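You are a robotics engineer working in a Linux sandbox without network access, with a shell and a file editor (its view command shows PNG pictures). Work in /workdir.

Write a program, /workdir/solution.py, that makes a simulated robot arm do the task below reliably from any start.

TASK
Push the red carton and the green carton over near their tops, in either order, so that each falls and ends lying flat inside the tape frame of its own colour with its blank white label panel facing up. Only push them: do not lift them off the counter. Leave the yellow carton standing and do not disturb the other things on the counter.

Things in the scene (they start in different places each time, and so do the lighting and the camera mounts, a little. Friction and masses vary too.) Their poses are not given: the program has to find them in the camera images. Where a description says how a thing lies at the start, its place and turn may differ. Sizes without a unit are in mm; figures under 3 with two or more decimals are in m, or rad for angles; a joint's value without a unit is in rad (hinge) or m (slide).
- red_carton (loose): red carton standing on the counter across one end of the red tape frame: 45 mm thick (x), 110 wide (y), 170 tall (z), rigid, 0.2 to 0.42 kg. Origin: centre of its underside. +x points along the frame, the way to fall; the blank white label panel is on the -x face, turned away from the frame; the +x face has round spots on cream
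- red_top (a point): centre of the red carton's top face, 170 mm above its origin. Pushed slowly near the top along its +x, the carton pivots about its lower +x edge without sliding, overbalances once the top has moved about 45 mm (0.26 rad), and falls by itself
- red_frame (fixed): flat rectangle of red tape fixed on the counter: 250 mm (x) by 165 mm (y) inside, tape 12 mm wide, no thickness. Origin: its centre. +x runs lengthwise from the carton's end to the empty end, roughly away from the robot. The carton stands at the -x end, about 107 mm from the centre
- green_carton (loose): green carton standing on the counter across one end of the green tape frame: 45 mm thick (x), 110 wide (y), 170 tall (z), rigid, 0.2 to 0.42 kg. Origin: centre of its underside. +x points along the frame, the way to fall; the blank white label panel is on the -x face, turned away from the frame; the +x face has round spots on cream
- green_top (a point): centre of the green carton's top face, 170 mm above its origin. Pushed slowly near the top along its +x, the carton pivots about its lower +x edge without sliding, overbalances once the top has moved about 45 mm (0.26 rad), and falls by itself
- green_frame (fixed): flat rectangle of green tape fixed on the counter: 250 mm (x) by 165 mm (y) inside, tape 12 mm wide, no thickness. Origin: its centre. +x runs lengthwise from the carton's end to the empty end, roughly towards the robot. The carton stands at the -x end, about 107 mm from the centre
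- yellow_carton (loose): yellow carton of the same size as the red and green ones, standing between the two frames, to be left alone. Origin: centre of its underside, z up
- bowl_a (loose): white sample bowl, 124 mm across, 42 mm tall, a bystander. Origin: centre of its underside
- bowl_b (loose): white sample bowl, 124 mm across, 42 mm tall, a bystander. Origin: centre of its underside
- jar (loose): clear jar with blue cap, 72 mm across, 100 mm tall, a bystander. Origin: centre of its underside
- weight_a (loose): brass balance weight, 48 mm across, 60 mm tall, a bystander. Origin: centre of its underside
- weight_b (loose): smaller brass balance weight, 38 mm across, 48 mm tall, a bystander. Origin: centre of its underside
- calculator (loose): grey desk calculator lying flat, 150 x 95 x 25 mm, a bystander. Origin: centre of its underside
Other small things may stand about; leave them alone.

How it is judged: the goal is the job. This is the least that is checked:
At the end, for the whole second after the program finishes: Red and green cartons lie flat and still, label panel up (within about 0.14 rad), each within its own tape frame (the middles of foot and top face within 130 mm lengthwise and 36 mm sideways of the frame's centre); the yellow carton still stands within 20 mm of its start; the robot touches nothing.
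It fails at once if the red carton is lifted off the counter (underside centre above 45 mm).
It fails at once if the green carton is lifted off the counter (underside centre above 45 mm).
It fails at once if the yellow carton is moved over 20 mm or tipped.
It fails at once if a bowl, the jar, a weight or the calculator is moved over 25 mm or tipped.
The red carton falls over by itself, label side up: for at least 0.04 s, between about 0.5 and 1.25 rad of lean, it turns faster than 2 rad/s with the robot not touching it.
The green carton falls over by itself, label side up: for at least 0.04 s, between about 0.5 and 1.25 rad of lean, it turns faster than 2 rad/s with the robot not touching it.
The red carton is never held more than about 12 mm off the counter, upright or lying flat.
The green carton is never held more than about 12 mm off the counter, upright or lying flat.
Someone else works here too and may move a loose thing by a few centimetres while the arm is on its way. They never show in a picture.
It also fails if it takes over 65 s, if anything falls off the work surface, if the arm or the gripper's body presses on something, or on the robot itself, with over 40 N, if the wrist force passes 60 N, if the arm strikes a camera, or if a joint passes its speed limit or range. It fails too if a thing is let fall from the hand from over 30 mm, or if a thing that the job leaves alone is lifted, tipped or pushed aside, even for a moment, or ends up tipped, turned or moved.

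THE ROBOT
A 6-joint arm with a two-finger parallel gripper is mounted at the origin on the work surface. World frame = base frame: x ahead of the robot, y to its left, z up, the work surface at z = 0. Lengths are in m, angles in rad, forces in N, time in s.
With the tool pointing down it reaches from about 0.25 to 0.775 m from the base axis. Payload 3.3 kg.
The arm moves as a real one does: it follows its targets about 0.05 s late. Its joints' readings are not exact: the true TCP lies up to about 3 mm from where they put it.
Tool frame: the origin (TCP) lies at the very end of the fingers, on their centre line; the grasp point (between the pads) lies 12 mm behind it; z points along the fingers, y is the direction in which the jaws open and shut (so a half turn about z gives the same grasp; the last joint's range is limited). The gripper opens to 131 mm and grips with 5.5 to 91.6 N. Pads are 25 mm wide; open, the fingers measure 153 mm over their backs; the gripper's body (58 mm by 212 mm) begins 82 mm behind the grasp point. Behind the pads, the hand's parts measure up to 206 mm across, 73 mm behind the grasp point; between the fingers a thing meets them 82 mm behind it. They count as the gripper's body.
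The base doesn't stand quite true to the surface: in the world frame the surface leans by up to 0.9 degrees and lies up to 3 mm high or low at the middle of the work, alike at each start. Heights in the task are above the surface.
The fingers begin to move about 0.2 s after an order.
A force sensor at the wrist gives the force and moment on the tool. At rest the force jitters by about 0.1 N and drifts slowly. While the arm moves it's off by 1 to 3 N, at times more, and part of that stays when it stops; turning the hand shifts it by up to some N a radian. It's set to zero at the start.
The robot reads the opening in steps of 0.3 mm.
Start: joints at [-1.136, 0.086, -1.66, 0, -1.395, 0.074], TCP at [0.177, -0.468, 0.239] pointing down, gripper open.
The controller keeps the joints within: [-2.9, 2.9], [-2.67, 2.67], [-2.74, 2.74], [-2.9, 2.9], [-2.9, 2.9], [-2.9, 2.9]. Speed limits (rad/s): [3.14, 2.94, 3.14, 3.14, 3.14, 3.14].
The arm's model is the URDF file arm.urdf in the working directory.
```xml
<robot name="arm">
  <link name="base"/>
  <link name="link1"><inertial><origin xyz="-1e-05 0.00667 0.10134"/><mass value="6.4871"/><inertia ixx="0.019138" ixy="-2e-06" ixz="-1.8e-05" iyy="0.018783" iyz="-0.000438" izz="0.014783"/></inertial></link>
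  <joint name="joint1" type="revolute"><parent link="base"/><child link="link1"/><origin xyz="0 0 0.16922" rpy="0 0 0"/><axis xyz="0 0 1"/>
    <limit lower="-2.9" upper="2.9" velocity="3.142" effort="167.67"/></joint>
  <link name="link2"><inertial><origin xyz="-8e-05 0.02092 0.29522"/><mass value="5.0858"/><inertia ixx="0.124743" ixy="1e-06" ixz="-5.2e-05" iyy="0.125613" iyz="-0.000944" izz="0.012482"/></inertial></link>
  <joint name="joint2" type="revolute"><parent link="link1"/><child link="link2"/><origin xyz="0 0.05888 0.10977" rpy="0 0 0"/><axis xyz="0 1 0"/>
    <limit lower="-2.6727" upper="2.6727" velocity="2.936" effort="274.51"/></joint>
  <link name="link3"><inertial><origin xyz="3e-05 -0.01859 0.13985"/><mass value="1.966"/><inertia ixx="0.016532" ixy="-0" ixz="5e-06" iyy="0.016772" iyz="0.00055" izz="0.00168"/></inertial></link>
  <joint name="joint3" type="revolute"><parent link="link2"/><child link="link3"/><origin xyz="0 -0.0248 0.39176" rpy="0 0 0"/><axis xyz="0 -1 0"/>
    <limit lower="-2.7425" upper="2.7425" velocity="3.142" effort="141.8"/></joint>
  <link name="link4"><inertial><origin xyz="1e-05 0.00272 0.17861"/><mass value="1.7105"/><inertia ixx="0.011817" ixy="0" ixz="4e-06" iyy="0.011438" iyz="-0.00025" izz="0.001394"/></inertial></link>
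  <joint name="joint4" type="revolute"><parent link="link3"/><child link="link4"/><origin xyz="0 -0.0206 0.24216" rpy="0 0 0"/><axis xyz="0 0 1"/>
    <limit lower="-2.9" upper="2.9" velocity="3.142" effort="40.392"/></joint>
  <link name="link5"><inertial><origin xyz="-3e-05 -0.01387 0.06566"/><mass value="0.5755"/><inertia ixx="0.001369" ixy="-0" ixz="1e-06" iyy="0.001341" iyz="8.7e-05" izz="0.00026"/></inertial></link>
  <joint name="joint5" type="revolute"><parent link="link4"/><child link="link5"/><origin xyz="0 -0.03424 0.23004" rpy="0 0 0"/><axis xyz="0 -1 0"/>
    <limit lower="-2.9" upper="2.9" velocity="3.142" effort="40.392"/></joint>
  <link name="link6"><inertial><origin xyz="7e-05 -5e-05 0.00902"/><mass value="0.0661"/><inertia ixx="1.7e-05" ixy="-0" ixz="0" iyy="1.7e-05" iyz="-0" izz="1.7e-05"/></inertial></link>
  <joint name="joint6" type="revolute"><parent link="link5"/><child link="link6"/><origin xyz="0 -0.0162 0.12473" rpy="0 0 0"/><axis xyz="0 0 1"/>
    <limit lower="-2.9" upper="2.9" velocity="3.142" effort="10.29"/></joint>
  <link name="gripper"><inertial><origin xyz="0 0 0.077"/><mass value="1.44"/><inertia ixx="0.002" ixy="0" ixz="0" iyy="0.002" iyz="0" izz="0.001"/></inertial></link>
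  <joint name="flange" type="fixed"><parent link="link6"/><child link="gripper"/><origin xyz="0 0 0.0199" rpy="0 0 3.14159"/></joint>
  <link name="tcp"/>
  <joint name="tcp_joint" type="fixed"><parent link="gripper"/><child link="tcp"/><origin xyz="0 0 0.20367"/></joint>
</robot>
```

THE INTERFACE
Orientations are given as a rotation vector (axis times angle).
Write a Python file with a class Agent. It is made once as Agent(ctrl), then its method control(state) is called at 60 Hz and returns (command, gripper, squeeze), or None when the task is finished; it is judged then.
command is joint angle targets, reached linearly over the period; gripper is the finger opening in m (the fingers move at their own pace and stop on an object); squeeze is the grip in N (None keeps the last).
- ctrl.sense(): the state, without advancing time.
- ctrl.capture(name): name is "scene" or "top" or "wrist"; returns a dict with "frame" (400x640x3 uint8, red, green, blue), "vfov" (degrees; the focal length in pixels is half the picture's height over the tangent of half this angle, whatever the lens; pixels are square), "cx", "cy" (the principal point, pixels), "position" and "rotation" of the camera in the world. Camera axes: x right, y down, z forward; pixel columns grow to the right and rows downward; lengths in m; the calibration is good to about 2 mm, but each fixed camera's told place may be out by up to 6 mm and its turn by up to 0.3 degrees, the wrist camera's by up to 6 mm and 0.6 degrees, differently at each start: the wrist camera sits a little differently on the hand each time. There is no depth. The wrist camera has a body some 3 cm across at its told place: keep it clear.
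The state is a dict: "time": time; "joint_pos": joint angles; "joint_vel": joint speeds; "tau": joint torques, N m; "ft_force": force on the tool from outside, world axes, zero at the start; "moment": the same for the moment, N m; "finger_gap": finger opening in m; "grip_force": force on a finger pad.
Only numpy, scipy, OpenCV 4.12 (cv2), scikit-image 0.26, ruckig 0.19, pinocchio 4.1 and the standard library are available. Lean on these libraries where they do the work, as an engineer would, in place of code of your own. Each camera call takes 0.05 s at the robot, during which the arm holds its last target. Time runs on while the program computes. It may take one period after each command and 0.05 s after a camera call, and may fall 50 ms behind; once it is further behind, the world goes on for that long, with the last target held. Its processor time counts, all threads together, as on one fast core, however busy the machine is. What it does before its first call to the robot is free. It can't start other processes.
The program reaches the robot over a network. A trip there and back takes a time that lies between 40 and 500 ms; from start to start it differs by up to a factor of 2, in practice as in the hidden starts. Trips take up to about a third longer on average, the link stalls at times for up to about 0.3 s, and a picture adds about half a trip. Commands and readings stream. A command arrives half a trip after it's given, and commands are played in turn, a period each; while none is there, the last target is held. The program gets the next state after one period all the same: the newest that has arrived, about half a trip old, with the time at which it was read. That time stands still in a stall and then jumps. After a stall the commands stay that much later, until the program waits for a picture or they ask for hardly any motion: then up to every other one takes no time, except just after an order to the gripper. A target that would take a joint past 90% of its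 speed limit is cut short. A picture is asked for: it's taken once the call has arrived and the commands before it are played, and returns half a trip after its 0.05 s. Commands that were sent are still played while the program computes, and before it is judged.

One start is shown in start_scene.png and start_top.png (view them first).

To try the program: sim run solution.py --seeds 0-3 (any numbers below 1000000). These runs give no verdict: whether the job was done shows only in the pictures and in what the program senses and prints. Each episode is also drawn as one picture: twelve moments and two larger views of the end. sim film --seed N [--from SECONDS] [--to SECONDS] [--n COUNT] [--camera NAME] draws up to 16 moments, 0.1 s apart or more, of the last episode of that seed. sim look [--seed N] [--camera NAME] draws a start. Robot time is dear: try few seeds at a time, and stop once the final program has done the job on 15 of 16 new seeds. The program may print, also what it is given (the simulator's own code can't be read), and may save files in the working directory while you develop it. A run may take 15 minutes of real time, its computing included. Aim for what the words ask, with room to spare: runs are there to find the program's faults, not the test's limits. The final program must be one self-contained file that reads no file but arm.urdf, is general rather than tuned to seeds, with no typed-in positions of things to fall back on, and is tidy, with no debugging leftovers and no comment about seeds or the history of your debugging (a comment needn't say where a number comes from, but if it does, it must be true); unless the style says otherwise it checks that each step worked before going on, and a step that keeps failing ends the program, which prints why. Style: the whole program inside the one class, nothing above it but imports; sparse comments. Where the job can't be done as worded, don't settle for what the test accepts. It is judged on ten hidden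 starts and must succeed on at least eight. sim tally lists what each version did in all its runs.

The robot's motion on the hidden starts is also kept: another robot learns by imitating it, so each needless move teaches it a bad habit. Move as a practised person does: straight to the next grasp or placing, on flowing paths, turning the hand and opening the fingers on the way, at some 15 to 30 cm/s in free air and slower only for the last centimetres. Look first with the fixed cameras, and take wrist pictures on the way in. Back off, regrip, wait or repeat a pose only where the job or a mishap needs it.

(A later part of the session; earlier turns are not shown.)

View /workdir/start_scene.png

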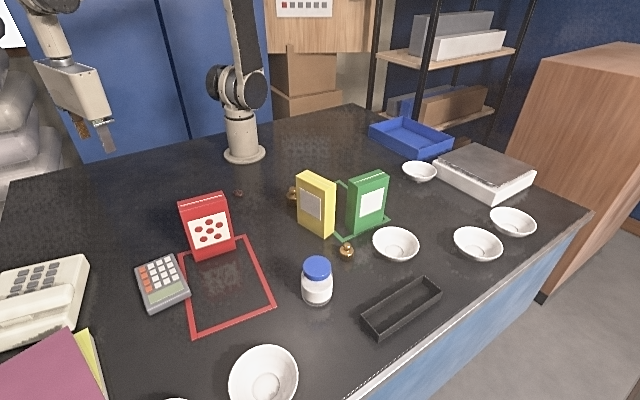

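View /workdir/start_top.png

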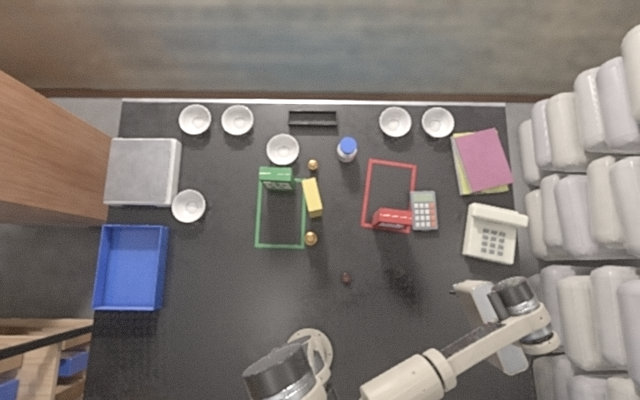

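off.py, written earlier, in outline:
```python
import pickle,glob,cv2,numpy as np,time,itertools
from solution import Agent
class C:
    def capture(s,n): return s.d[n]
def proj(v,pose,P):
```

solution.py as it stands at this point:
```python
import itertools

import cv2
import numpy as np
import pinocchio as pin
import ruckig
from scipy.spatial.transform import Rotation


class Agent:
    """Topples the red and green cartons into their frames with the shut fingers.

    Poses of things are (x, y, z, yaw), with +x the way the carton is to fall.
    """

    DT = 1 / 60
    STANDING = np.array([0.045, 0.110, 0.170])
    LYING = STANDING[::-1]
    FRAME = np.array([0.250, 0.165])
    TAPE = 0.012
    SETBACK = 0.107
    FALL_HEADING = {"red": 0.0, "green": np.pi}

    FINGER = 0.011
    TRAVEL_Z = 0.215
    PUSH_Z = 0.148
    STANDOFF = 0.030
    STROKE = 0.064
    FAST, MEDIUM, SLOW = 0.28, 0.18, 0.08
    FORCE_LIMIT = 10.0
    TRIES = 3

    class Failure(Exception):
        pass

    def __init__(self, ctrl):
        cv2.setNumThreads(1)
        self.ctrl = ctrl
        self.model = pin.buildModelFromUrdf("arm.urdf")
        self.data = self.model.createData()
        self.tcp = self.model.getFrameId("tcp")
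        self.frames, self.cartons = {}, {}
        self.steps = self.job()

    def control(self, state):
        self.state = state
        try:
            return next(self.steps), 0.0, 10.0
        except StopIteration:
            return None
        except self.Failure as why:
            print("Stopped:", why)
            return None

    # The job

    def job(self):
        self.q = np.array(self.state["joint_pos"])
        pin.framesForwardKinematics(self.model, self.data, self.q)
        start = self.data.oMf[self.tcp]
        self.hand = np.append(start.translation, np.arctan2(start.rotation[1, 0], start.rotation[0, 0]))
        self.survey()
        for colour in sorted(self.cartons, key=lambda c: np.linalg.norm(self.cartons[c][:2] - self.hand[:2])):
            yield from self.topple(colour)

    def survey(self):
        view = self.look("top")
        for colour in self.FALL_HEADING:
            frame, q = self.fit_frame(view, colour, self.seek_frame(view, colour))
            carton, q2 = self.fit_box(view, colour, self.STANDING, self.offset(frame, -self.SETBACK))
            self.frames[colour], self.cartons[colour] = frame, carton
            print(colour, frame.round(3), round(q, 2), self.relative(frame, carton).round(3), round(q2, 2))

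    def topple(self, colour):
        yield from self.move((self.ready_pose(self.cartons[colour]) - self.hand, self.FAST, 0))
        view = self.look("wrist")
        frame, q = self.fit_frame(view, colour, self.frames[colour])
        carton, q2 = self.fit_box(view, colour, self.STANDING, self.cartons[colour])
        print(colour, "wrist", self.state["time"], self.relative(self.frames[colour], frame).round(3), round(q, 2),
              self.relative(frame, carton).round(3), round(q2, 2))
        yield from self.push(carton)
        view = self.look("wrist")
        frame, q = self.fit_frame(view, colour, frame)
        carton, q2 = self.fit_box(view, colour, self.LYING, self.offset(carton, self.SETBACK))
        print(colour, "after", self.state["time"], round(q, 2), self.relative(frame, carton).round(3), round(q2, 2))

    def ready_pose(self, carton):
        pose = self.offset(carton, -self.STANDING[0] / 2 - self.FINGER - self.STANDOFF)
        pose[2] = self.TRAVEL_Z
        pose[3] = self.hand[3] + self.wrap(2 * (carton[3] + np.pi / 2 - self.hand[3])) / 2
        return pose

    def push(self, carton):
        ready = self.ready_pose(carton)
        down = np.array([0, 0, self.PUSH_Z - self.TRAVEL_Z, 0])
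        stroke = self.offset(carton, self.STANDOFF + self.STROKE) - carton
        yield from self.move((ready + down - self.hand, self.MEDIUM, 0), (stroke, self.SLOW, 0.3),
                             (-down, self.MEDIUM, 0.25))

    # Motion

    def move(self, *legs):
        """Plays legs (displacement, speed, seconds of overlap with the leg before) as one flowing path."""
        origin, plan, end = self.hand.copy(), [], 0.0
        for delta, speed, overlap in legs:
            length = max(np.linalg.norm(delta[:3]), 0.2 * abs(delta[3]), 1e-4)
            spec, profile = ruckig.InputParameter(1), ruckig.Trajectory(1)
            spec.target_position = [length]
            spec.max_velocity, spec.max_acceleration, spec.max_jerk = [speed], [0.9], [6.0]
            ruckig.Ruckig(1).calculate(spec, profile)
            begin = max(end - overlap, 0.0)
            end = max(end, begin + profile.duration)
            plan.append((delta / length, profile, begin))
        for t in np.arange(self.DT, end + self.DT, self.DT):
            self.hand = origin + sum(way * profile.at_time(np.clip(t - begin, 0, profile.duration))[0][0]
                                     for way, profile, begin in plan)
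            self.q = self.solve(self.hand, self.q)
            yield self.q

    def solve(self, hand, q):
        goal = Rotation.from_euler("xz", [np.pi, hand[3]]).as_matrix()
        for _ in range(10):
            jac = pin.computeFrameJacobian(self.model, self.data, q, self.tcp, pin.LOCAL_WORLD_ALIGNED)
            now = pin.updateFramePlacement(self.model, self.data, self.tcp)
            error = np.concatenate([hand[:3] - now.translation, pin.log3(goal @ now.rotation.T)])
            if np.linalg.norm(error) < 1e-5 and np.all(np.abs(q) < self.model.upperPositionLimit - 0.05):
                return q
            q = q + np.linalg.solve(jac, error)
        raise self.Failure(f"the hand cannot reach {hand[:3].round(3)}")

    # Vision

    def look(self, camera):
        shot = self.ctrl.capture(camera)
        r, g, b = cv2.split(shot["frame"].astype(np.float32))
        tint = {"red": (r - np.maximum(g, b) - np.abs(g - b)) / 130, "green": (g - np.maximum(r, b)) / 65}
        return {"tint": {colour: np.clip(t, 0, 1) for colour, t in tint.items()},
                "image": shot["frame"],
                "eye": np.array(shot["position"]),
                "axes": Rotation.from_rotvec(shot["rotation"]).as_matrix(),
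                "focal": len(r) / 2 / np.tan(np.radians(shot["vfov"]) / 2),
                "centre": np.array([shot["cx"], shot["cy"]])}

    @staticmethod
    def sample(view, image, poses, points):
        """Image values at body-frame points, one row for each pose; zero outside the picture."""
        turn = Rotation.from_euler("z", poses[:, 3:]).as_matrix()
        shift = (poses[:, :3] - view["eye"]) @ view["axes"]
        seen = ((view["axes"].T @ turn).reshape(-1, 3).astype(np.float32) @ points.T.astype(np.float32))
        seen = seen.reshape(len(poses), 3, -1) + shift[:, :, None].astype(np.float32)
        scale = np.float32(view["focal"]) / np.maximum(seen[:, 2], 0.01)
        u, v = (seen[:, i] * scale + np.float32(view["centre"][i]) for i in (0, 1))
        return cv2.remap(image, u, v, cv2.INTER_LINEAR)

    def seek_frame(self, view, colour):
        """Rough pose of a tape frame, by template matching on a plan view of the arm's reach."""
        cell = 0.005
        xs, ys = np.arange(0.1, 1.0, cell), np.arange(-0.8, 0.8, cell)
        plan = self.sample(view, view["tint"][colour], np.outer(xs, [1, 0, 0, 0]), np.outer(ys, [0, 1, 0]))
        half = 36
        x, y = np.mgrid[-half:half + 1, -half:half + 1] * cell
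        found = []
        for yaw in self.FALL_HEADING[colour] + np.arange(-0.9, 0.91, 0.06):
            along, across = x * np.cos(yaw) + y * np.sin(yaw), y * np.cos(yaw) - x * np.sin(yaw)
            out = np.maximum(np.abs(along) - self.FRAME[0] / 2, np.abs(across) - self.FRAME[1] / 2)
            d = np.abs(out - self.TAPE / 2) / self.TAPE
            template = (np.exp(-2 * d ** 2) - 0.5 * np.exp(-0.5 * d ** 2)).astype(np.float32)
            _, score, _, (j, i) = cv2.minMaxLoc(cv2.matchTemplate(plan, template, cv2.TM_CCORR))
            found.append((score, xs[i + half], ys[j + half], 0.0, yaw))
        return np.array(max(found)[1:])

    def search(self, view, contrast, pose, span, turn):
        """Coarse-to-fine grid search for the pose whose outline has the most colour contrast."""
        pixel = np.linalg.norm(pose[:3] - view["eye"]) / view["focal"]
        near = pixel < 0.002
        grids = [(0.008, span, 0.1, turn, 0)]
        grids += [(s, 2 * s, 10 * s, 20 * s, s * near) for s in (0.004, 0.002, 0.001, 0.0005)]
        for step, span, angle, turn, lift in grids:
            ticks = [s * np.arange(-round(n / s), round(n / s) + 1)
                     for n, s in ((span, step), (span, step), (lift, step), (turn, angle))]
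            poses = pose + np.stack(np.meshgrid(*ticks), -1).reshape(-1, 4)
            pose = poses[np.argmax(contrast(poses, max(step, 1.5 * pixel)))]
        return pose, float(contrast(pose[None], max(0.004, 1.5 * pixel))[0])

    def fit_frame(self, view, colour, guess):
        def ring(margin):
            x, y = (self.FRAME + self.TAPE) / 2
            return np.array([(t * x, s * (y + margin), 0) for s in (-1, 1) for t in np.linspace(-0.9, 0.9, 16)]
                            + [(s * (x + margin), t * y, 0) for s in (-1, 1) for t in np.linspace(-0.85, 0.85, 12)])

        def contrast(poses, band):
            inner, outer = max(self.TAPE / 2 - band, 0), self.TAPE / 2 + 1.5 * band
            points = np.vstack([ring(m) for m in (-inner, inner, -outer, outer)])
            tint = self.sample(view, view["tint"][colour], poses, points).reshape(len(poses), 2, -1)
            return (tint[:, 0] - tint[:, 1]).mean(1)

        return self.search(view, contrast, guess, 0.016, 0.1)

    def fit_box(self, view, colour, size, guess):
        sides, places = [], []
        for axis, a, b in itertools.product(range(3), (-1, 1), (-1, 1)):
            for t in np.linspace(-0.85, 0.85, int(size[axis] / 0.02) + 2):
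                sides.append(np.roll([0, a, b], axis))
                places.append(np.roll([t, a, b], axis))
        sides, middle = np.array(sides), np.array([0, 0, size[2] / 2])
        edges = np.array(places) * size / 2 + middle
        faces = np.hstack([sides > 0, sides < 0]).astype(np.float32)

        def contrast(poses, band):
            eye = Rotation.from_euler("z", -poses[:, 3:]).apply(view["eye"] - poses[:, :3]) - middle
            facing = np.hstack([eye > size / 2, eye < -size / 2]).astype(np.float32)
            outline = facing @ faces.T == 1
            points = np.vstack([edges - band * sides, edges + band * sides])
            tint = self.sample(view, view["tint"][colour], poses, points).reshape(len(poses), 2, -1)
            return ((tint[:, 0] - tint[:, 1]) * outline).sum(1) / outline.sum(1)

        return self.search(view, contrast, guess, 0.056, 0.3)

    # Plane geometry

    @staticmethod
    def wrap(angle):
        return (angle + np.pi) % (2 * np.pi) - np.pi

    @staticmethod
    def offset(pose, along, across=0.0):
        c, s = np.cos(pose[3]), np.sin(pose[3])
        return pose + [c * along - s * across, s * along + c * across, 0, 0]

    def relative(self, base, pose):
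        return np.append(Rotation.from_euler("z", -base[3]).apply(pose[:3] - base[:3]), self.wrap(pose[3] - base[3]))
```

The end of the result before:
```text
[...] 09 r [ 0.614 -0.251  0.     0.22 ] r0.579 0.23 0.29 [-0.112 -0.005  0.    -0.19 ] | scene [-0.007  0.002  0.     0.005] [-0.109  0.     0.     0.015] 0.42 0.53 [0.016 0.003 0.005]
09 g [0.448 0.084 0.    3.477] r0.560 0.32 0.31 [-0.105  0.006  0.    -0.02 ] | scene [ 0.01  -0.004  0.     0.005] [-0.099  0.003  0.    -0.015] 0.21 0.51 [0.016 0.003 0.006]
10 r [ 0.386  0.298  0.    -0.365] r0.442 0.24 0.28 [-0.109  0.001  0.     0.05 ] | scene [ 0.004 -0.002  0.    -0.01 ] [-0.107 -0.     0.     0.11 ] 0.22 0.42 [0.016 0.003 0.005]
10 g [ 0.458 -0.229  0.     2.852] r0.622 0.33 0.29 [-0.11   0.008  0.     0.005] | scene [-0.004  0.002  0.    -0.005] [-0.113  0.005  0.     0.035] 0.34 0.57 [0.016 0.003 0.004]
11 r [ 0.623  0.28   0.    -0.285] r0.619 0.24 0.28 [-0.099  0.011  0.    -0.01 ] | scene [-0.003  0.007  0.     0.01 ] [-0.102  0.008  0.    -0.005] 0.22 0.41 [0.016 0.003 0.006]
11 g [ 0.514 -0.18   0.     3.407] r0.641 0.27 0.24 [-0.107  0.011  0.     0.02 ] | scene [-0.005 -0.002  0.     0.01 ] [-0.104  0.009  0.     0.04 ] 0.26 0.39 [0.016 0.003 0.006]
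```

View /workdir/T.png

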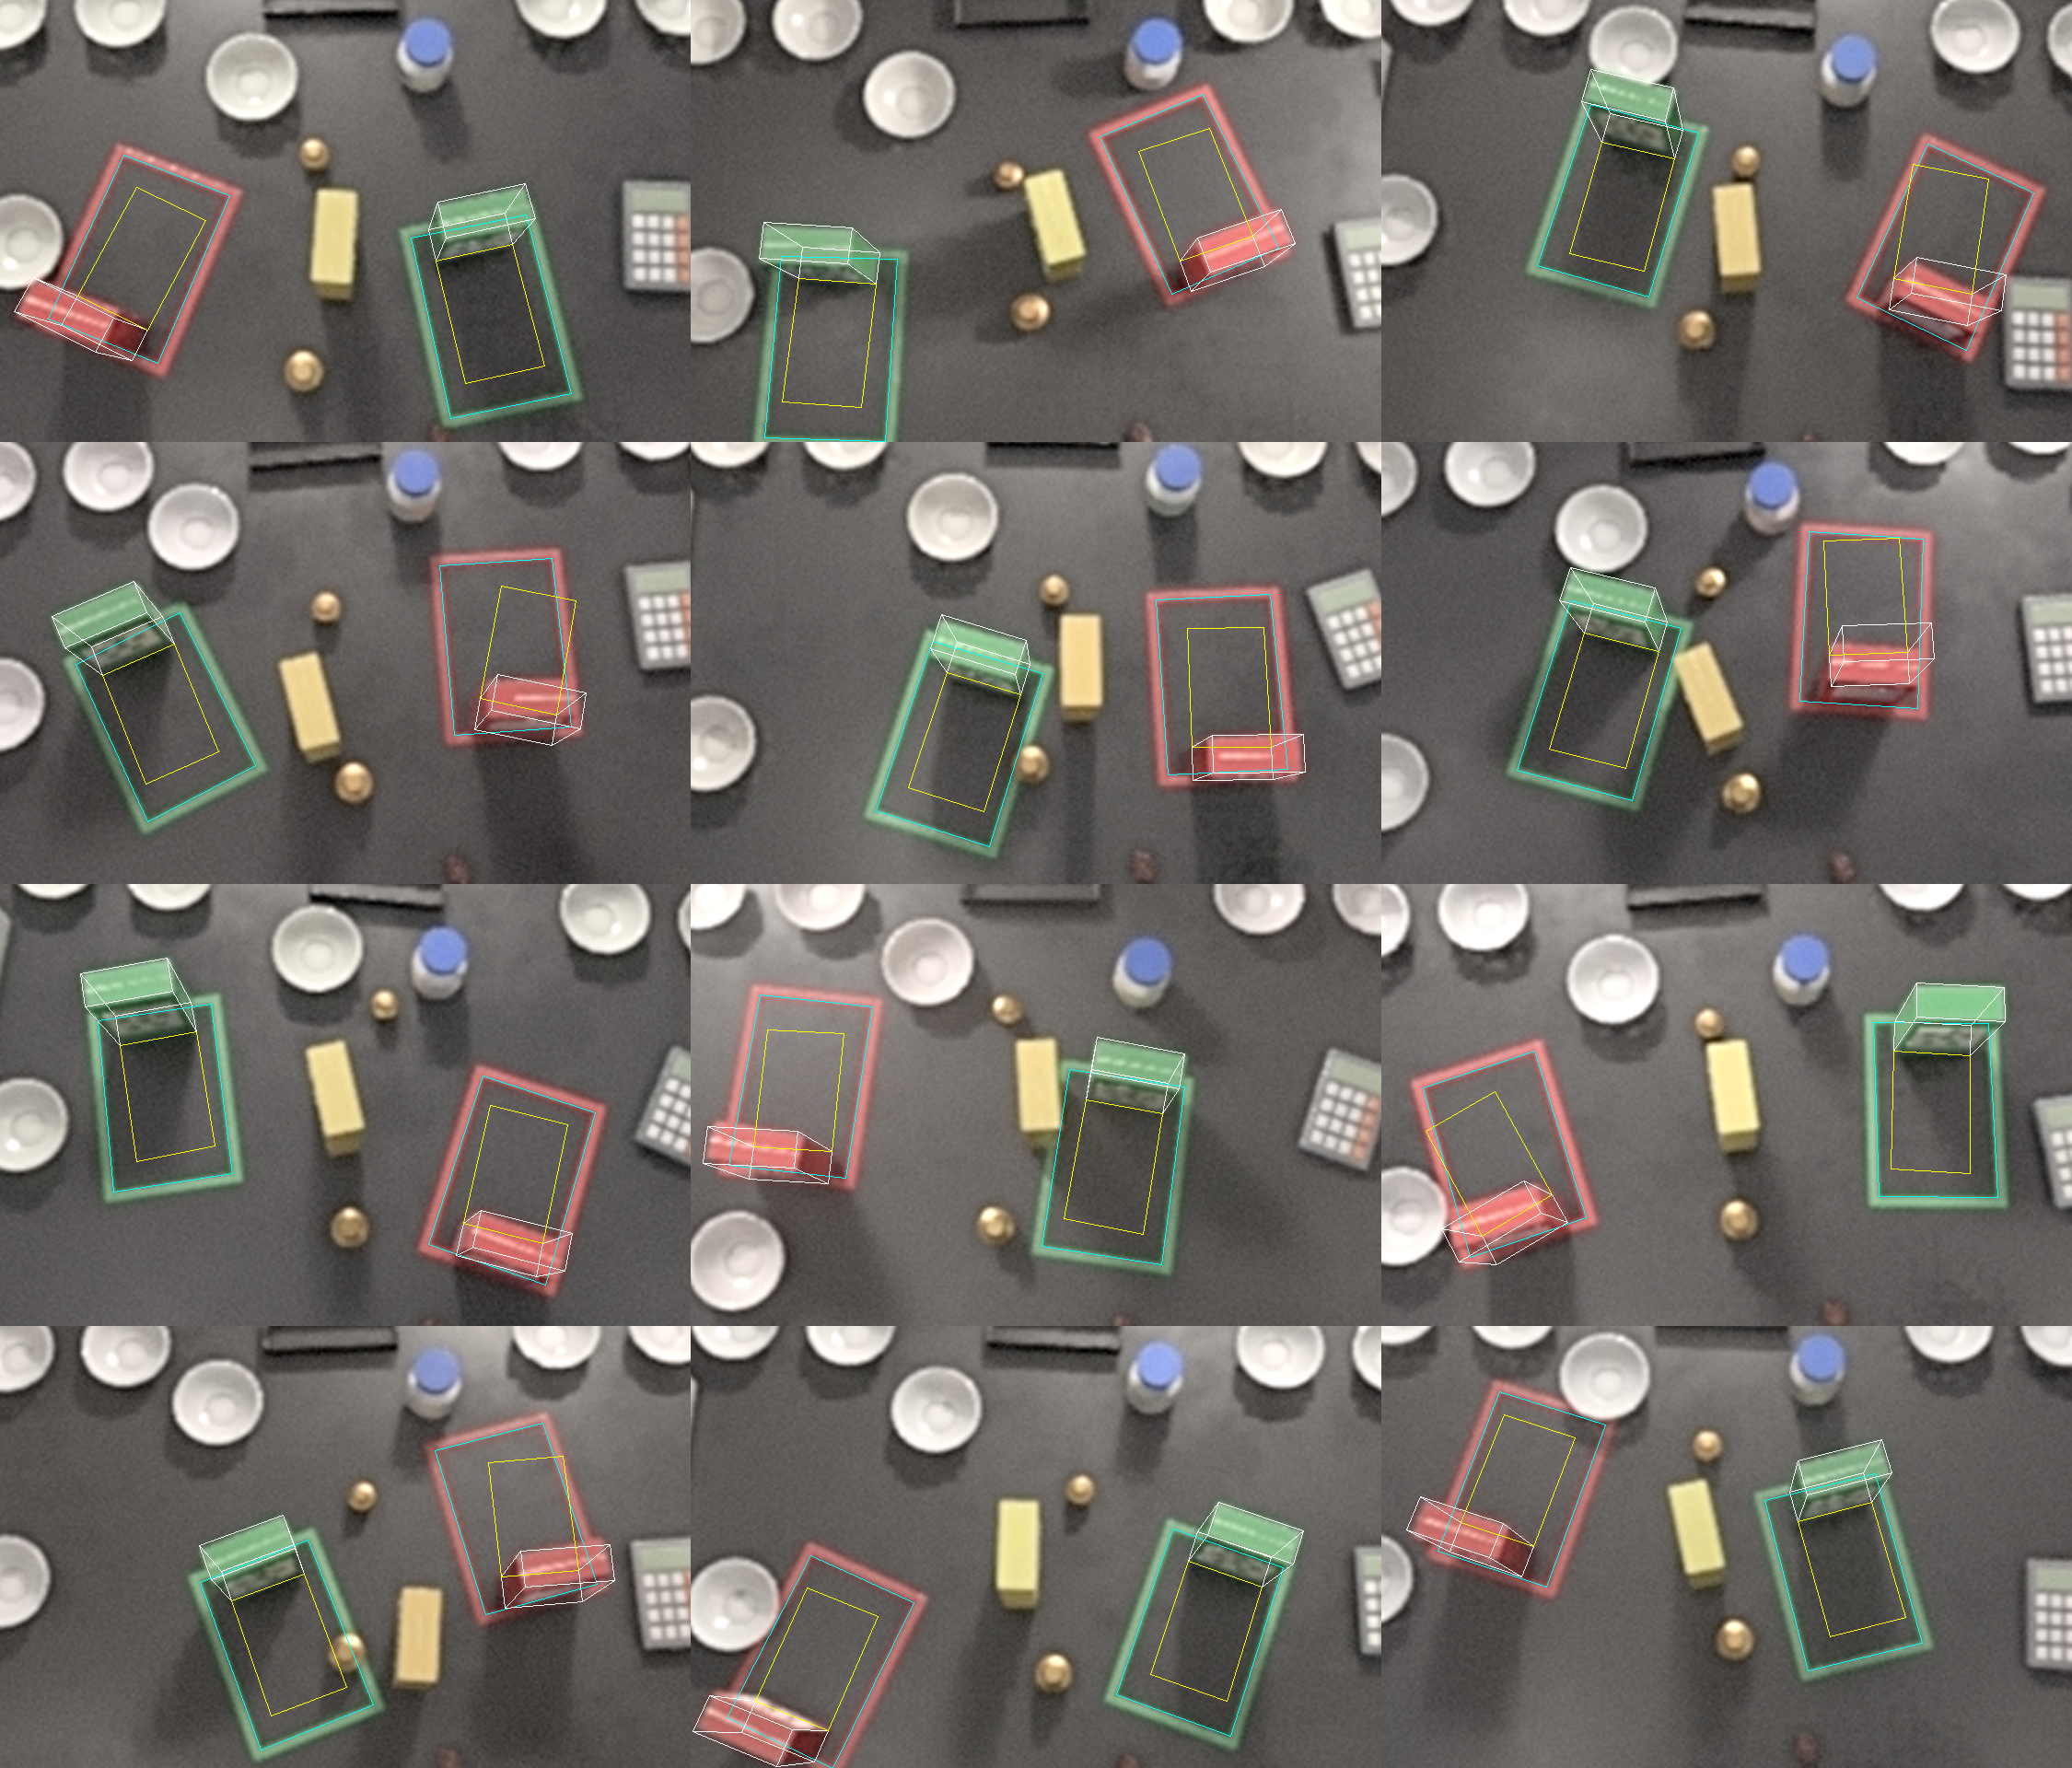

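```bash
cd /workdir; python3 - <<'E'
s=open('solution.py').read()
s=s.replace('''carton, q2 = self.fit_box(view, colour, self.STANDING, self.offset(frame, -self.SETBACK))''','carton, q2 = self.offset(frame, -self.SETBACK), 0')
open('solution.py','w').write(s)
E
cat > wrap.txt <<'E'


import pickle, glob
_Base = Agent
class _Rec:
    def __init__(s, c): s.c, s.shots = c, []
    def sense(s): return s.c.sense()
    def capture(s, n):
        d = s.c.capture(n); s.shots.append((n, s.c.sense()['time'], d)); return d
class Agent(_Base):
    def __init__(s, c):
        s.rec = _Rec(c); s.log = []
        super().__init__(s.rec)
    def control(s, st):
        out = super().control(st)
        s.log.append((st, None if out is None else np.array(out[0])))
        if out is None:
            s.rec.capture('top'); s.rec.capture('scene')
            f = 'd/r%03d.pk' % len(glob.glob('d/r*.pk'))
            pickle.dump((s.rec.shots, s.log), open(f, 'wb')); print(f)
        return out
E
cat solution.py wrap.txt > dbg.py; sim run dbg.py --seeds 0-1; sim run dbg.py --seeds 9-9
```

```text
seed 0: ran (12.22 s, 0.05 s of it while the program computed)
  peaks (forces smoothed over 0.04 s; joint_speed as a share of its limit): {'wrist_N': 1.92, 'joint_speed': 0.3}
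  printed:
    red [ 0.528  0.272  0.    -0.395] 0.33 [-0.107  0.     0.     0.   ] 0
    green [ 0.436 -0.207  0.     3.317] 0.28 [-0.107 -0.     0.     0.   ] 0
    green wrist 2.5333 [ 0.001  0.    -0.003  0.01 ] 0.63 [-0.103 -0.005  0.004  0.005] 0.47
    green after 5.0667 0.83 [ 0.008 -0.006 -0.004  0.01 ] 0.81
    red wrist 7.7083 [-0.002  0.     0.008  0.015] 0.57 [-0.102  0.005 -0.007  0.065] 0.45
    red after 10.2417 0.82 [ 0.008  0.011 -0.007  0.045] 0.75
    d/r000.pk
seed 1: ran (11.67 s, 0.05 s of it while the program computed)
  peaks (forces smoothed over 0.04 s; joint_speed as a share of its limit): {'wrist_N': 2.12, 'joint_speed': 0.23}
  printed:
    red [ 0.6   -0.218  0.     0.36 ] 0.3 [-0.107 -0.     0.     0.   ] 0
    green [0.4   0.289 0.    3.077] 0.3 [-0.107 -0.     0.     0.   ] 0
    red wrist 1.8417 [ 0.007 -0.009  0.003  0.   ] 0.71 [-0.115  0.003 -0.002 -0.015] 0.51
    red after 4.4 0.86 [-0.002  0.002 -0.002 -0.02 ] 0.83
    green wrist 7.0167 [-0.017  0.006  0.002 -0.005] 0.64 [-0.109  0.002  0.002 -0.145] 0.47
    green after 9.5833 0.67 [ 0.003 -0.003 -0.002 -0.01 ] 0.72
    d/r001.pk
seed 0 drawn, picture: /workdir/pics/film_14_0.png
seed 1 drawn, picture: /workdir/pics/film_14_1.png
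2 run
seed 9: ran (10.67 s)
  peaks (forces smoothed over 0.04 s; joint_speed as a share of its limit): {'wrist_N': 3.66, 'joint_speed': 0.22}
  printed:
    red [ 0.614 -0.251  0.     0.22 ] 0.23 [-0.107  0.     0.     0.   ] 0
    green [0.448 0.084 0.    3.477] 0.32 [-0.107 -0.     0.     0.   ] 0
    red wrist 1.7417 [-0.008 -0.004  0.002  0.005] 0.66 [-0.115 -0.001  0.001  0.04 ] 0.47
    red after 4.2417 0.77 [-0.001 -0.005 -0.002 -0.065] 0.76
    green wrist 6.4083 [0.007 0.004 0.    0.   ] 0.46 [-0.108  0.008  0.007 -0.165] 0.38
    green after 8.8917 0.61 [ 0.014 -0.028 -0.003  0.12 ] 0.71
    d/r002.pk
seed 9 drawn, picture: /workdir/pics/film_15_9.png
1 run
```

```bash
cd /workdir; cat > show.py <<'E'
from off import *
import sys
c=C();a=Agent(c);rows=[]
for n in sys.argv[1:]:
  shots,log=pickle.load(open('d/r%03d.pk'%int(n),'rb'))
  c.d={'top':shots[0][2]};v=a.look('top')
  F={col:a.fit_frame(v,col,a.seek_frame(v,col))[0] for col in('red','green')}
  L=[]
  for i,(_,t,d) in enumerate([s for s in shots if s[0]=='wrist'][:4]):
    c.d={'w':d};v=a.look('w');col=min(F,key=lambda k:np.linalg.norm(F[k][:2]-v['eye'][:2]))
    fr,q=a.fit_frame(v,col,F[col]);size=a.LYING if i%2 else a.STANDING
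    ca,q2=a.fit_box(v,col,size,a.offset(fr,0 if i%2 else -.107));print(n,col,i%2,a.relative(fr,ca).round(3),'%.2f %.2f'%(q,q2))
    im=v['image'].copy();box(im,v,fr,np.array([.25,.165,0]),1);box(im,v,ca,size,1,(255,255,0));L.append(im)
  rows+=[np.hstack(L[:2]),np.hstack(L[2:])]
cv2.imwrite('T.png',np.vstack(rows)[...,::-1])
E
python3 show.py 0 1 2
```

View /workdir/T.png

View /workdir/pics/film_15_9.png

```text
0 green 0 [-0.103 -0.005  0.004  0.01 ] 0.63 0.47
0 green 1 [ 0.008 -0.006 -0.003  0.01 ] 0.83 0.80
0 red 0 [-0.11   0.003  0.008  0.1  ] 0.57 0.53
0 red 1 [ 0.008  0.01  -0.004  0.045] 0.82 0.74
1 red 0 [-0.115  0.003 -0.002 -0.015] 0.71 0.51
1 red 1 [-0.002  0.002 -0.002 -0.02 ] 0.86 0.83
1 green 0 [-0.11   0.002  0.002 -0.12 ] 0.64 0.48
1 green 1 [ 0.003 -0.003 -0.002 -0.01 ] 0.67 0.72
2 red 0 [-0.116 -0.032  0.008  0.01 ] 0.66 0.54
2 red 1 [-0.001 -0.005 -0.004 -0.065] 0.77 0.76
2 green 0 [-0.125  0.033  0.003 -0.07 ] 0.46 0.42
2 green 1 [ 0.014 -0.028 -0.004  0.12 ] 0.61 0.71
```

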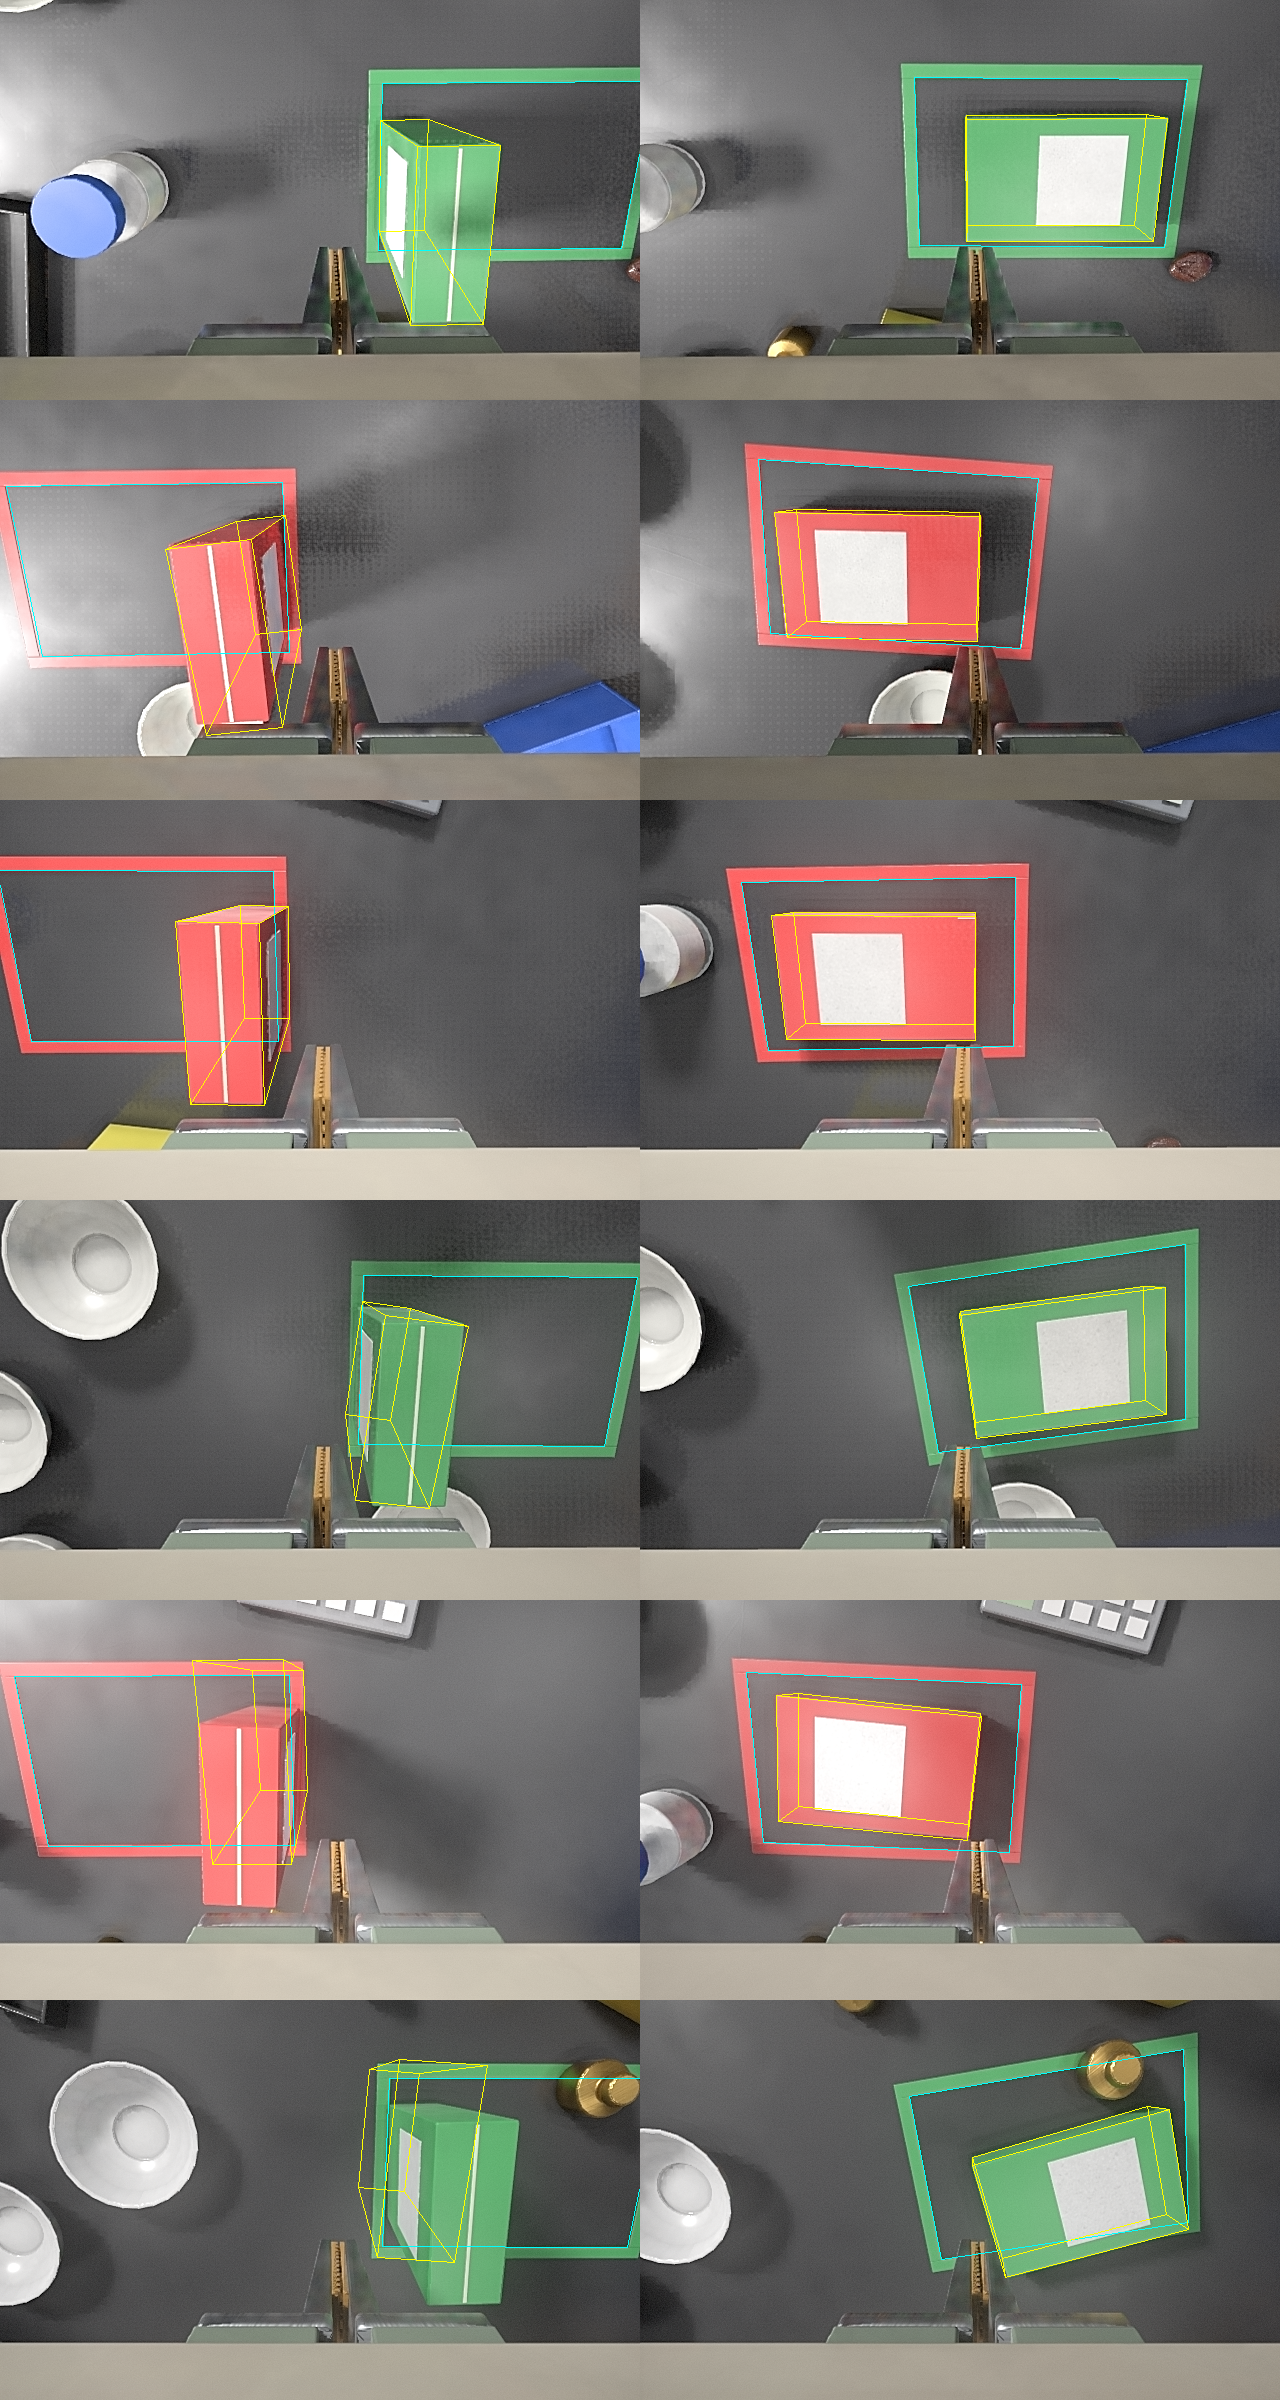

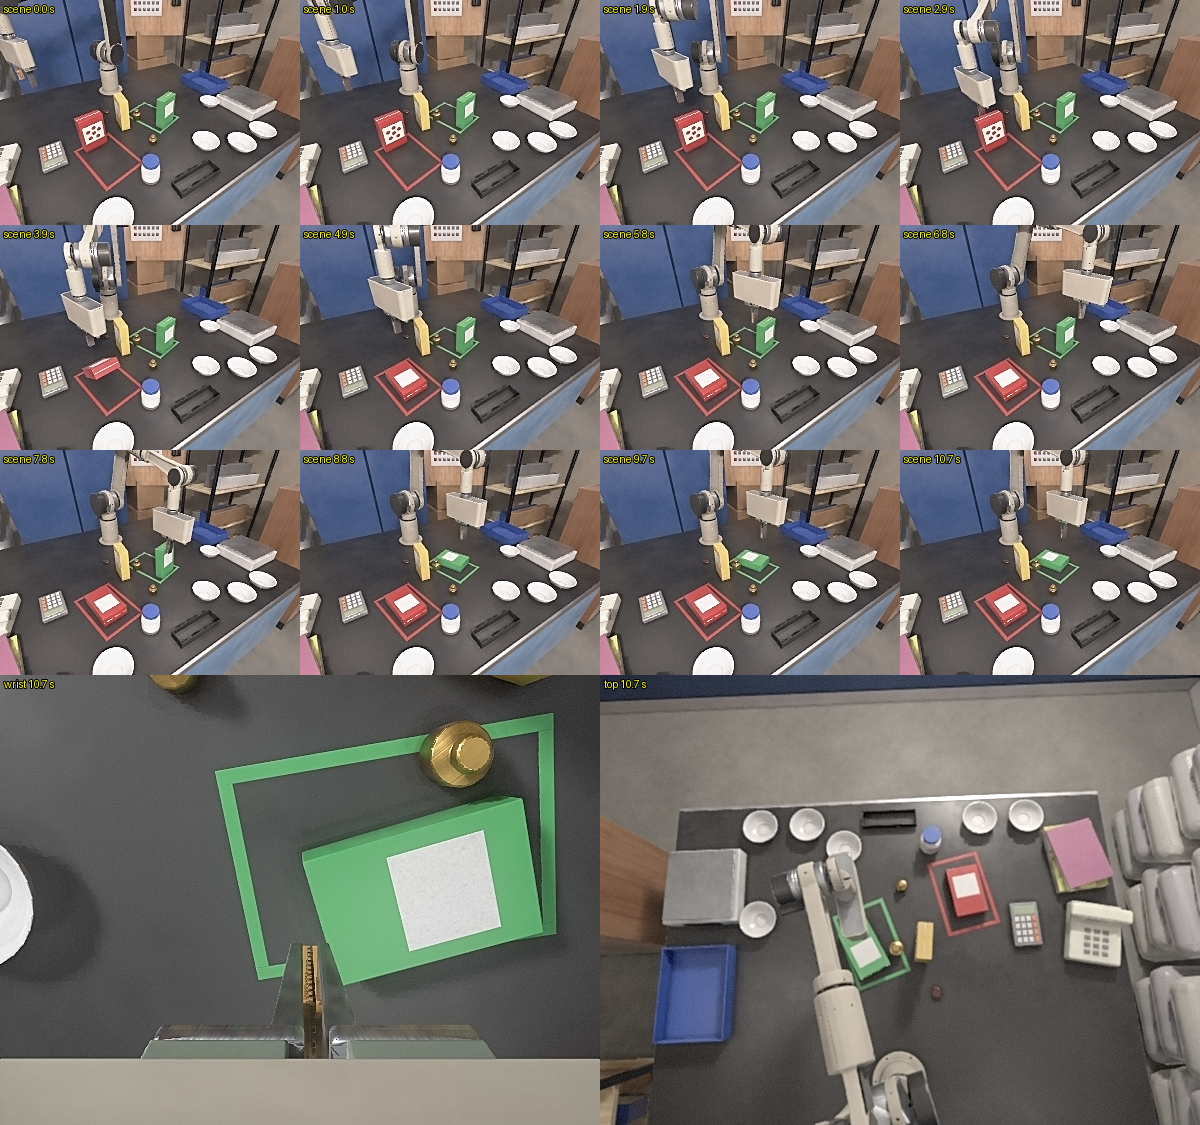

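```bash
cd /workdir; python3 - <<'E'
s=open('solution.py').read()
a=s.index('    def fit_box');b=s.index('    # Plane geometry')
s=s[:a]+'''    def fit_box(self, view, colour, size, guess):
        sides, places, runs = [], [], []
        for axis, a, b in itertools.product(range(3), (-1, 1), (-1, 1)):
            steps = np.linspace(-0.85, 0.85, int(size[axis] / 0.02) + 2)
            for t in steps:
                sides.append(np.roll([0, a, b], axis))
                places.append(np.roll([t, a, b], axis))
                runs.append(np.roll([size[axis] / len(steps), 0, 0], axis))
        sides, middle = np.array(sides), np.array([0, 0, size[2] / 2])
        edges = np.array(places) * size / 2 + middle
        faces = np.hstack([sides > 0, sides < 0]).astype(np.float32)
        rays = edges - Rotation.from_euler("z", -guess[3]).apply(view["eye"] - guess[:3])
        apparent = np.linalg.norm(np.cross(rays, runs), axis=1) / (rays ** 2).sum(1)
        rim = (sides[:, 2] > 0)

        def contrast(poses, band):
            eye = Rotation.from_euler("z", -poses[:, 3:]).apply(view["eye"] - poses[:, :3]) - middle
            facing = np.hstack([eye > size / 2, eye < -size / 2]).astype(np.float32)
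            weight = (facing @ faces.T == 1) * apparent
            points = np.vstack([edges - band * sides * [1, 1, 0], edges + band * sides * [1, 1, 0],
                                (edges - 0.008 * sides * [1, 1, 0])[rim]])
            tint = self.sample(view, view["tint"][colour], poses, points)
            inside, outside, top = np.split(tint, [len(edges), 2 * len(edges)], axis=1)
            return ((inside - outside) * weight).sum(1) / weight.sum(1) * top.mean(1)

        return self.search(view, contrast, guess, 0.056, 0.3)

'''+s[b:]
s=s.replace("grids = [(0.008, span, 0.1, turn, 0)]","grids = [(0.006, span, 0.1, turn, 0)]").replace("(0.004, 0.002, 0.001, 0.0005)","(0.004, 0.003, 0.002, 0.001, 0.0005)").replace("(s, 2 * s, 10 * s, 20 * s, s * near)","(s, 2 * s, 12 * s, 36 * s, s * near)")
open('solution.py','w').write(s)
E
python3 show.py 0 1 2
```

View /workdir/T.png

```text
0 green 0 [-0.102 -0.006  0.002  0.   ] 0.63 0.52
0 green 1 [ 0.008 -0.006 -0.004  0.006] 0.83 0.79
0 red 0 [-0.102  0.006 -0.01   0.048] 0.58 0.47
0 red 1 [ 0.008  0.011 -0.006  0.058] 0.82 0.69
1 red 0 [-0.114  0.003 -0.004 -0.018] 0.71 0.60
1 red 1 [-0.002  0.002 -0.002 -0.018] 0.86 0.85
1 green 0 [-0.109  0.005  0.01  -0.004] 0.64 0.35
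1 green 1 [ 0.003 -0.003 -0.004 -0.006] 0.67 0.60
2 red 0 [-0.11   0.    -0.001 -0.07 ] 0.67 0.44
2 red 1 [-0.001 -0.005 -0.002 -0.058] 0.77 0.63
2 green 0 [-0.099  0.004  0.002  0.024] 0.45 0.54
2 green 1 [ 0.014 -0.028 -0.003  0.124] 0.61 0.61
```

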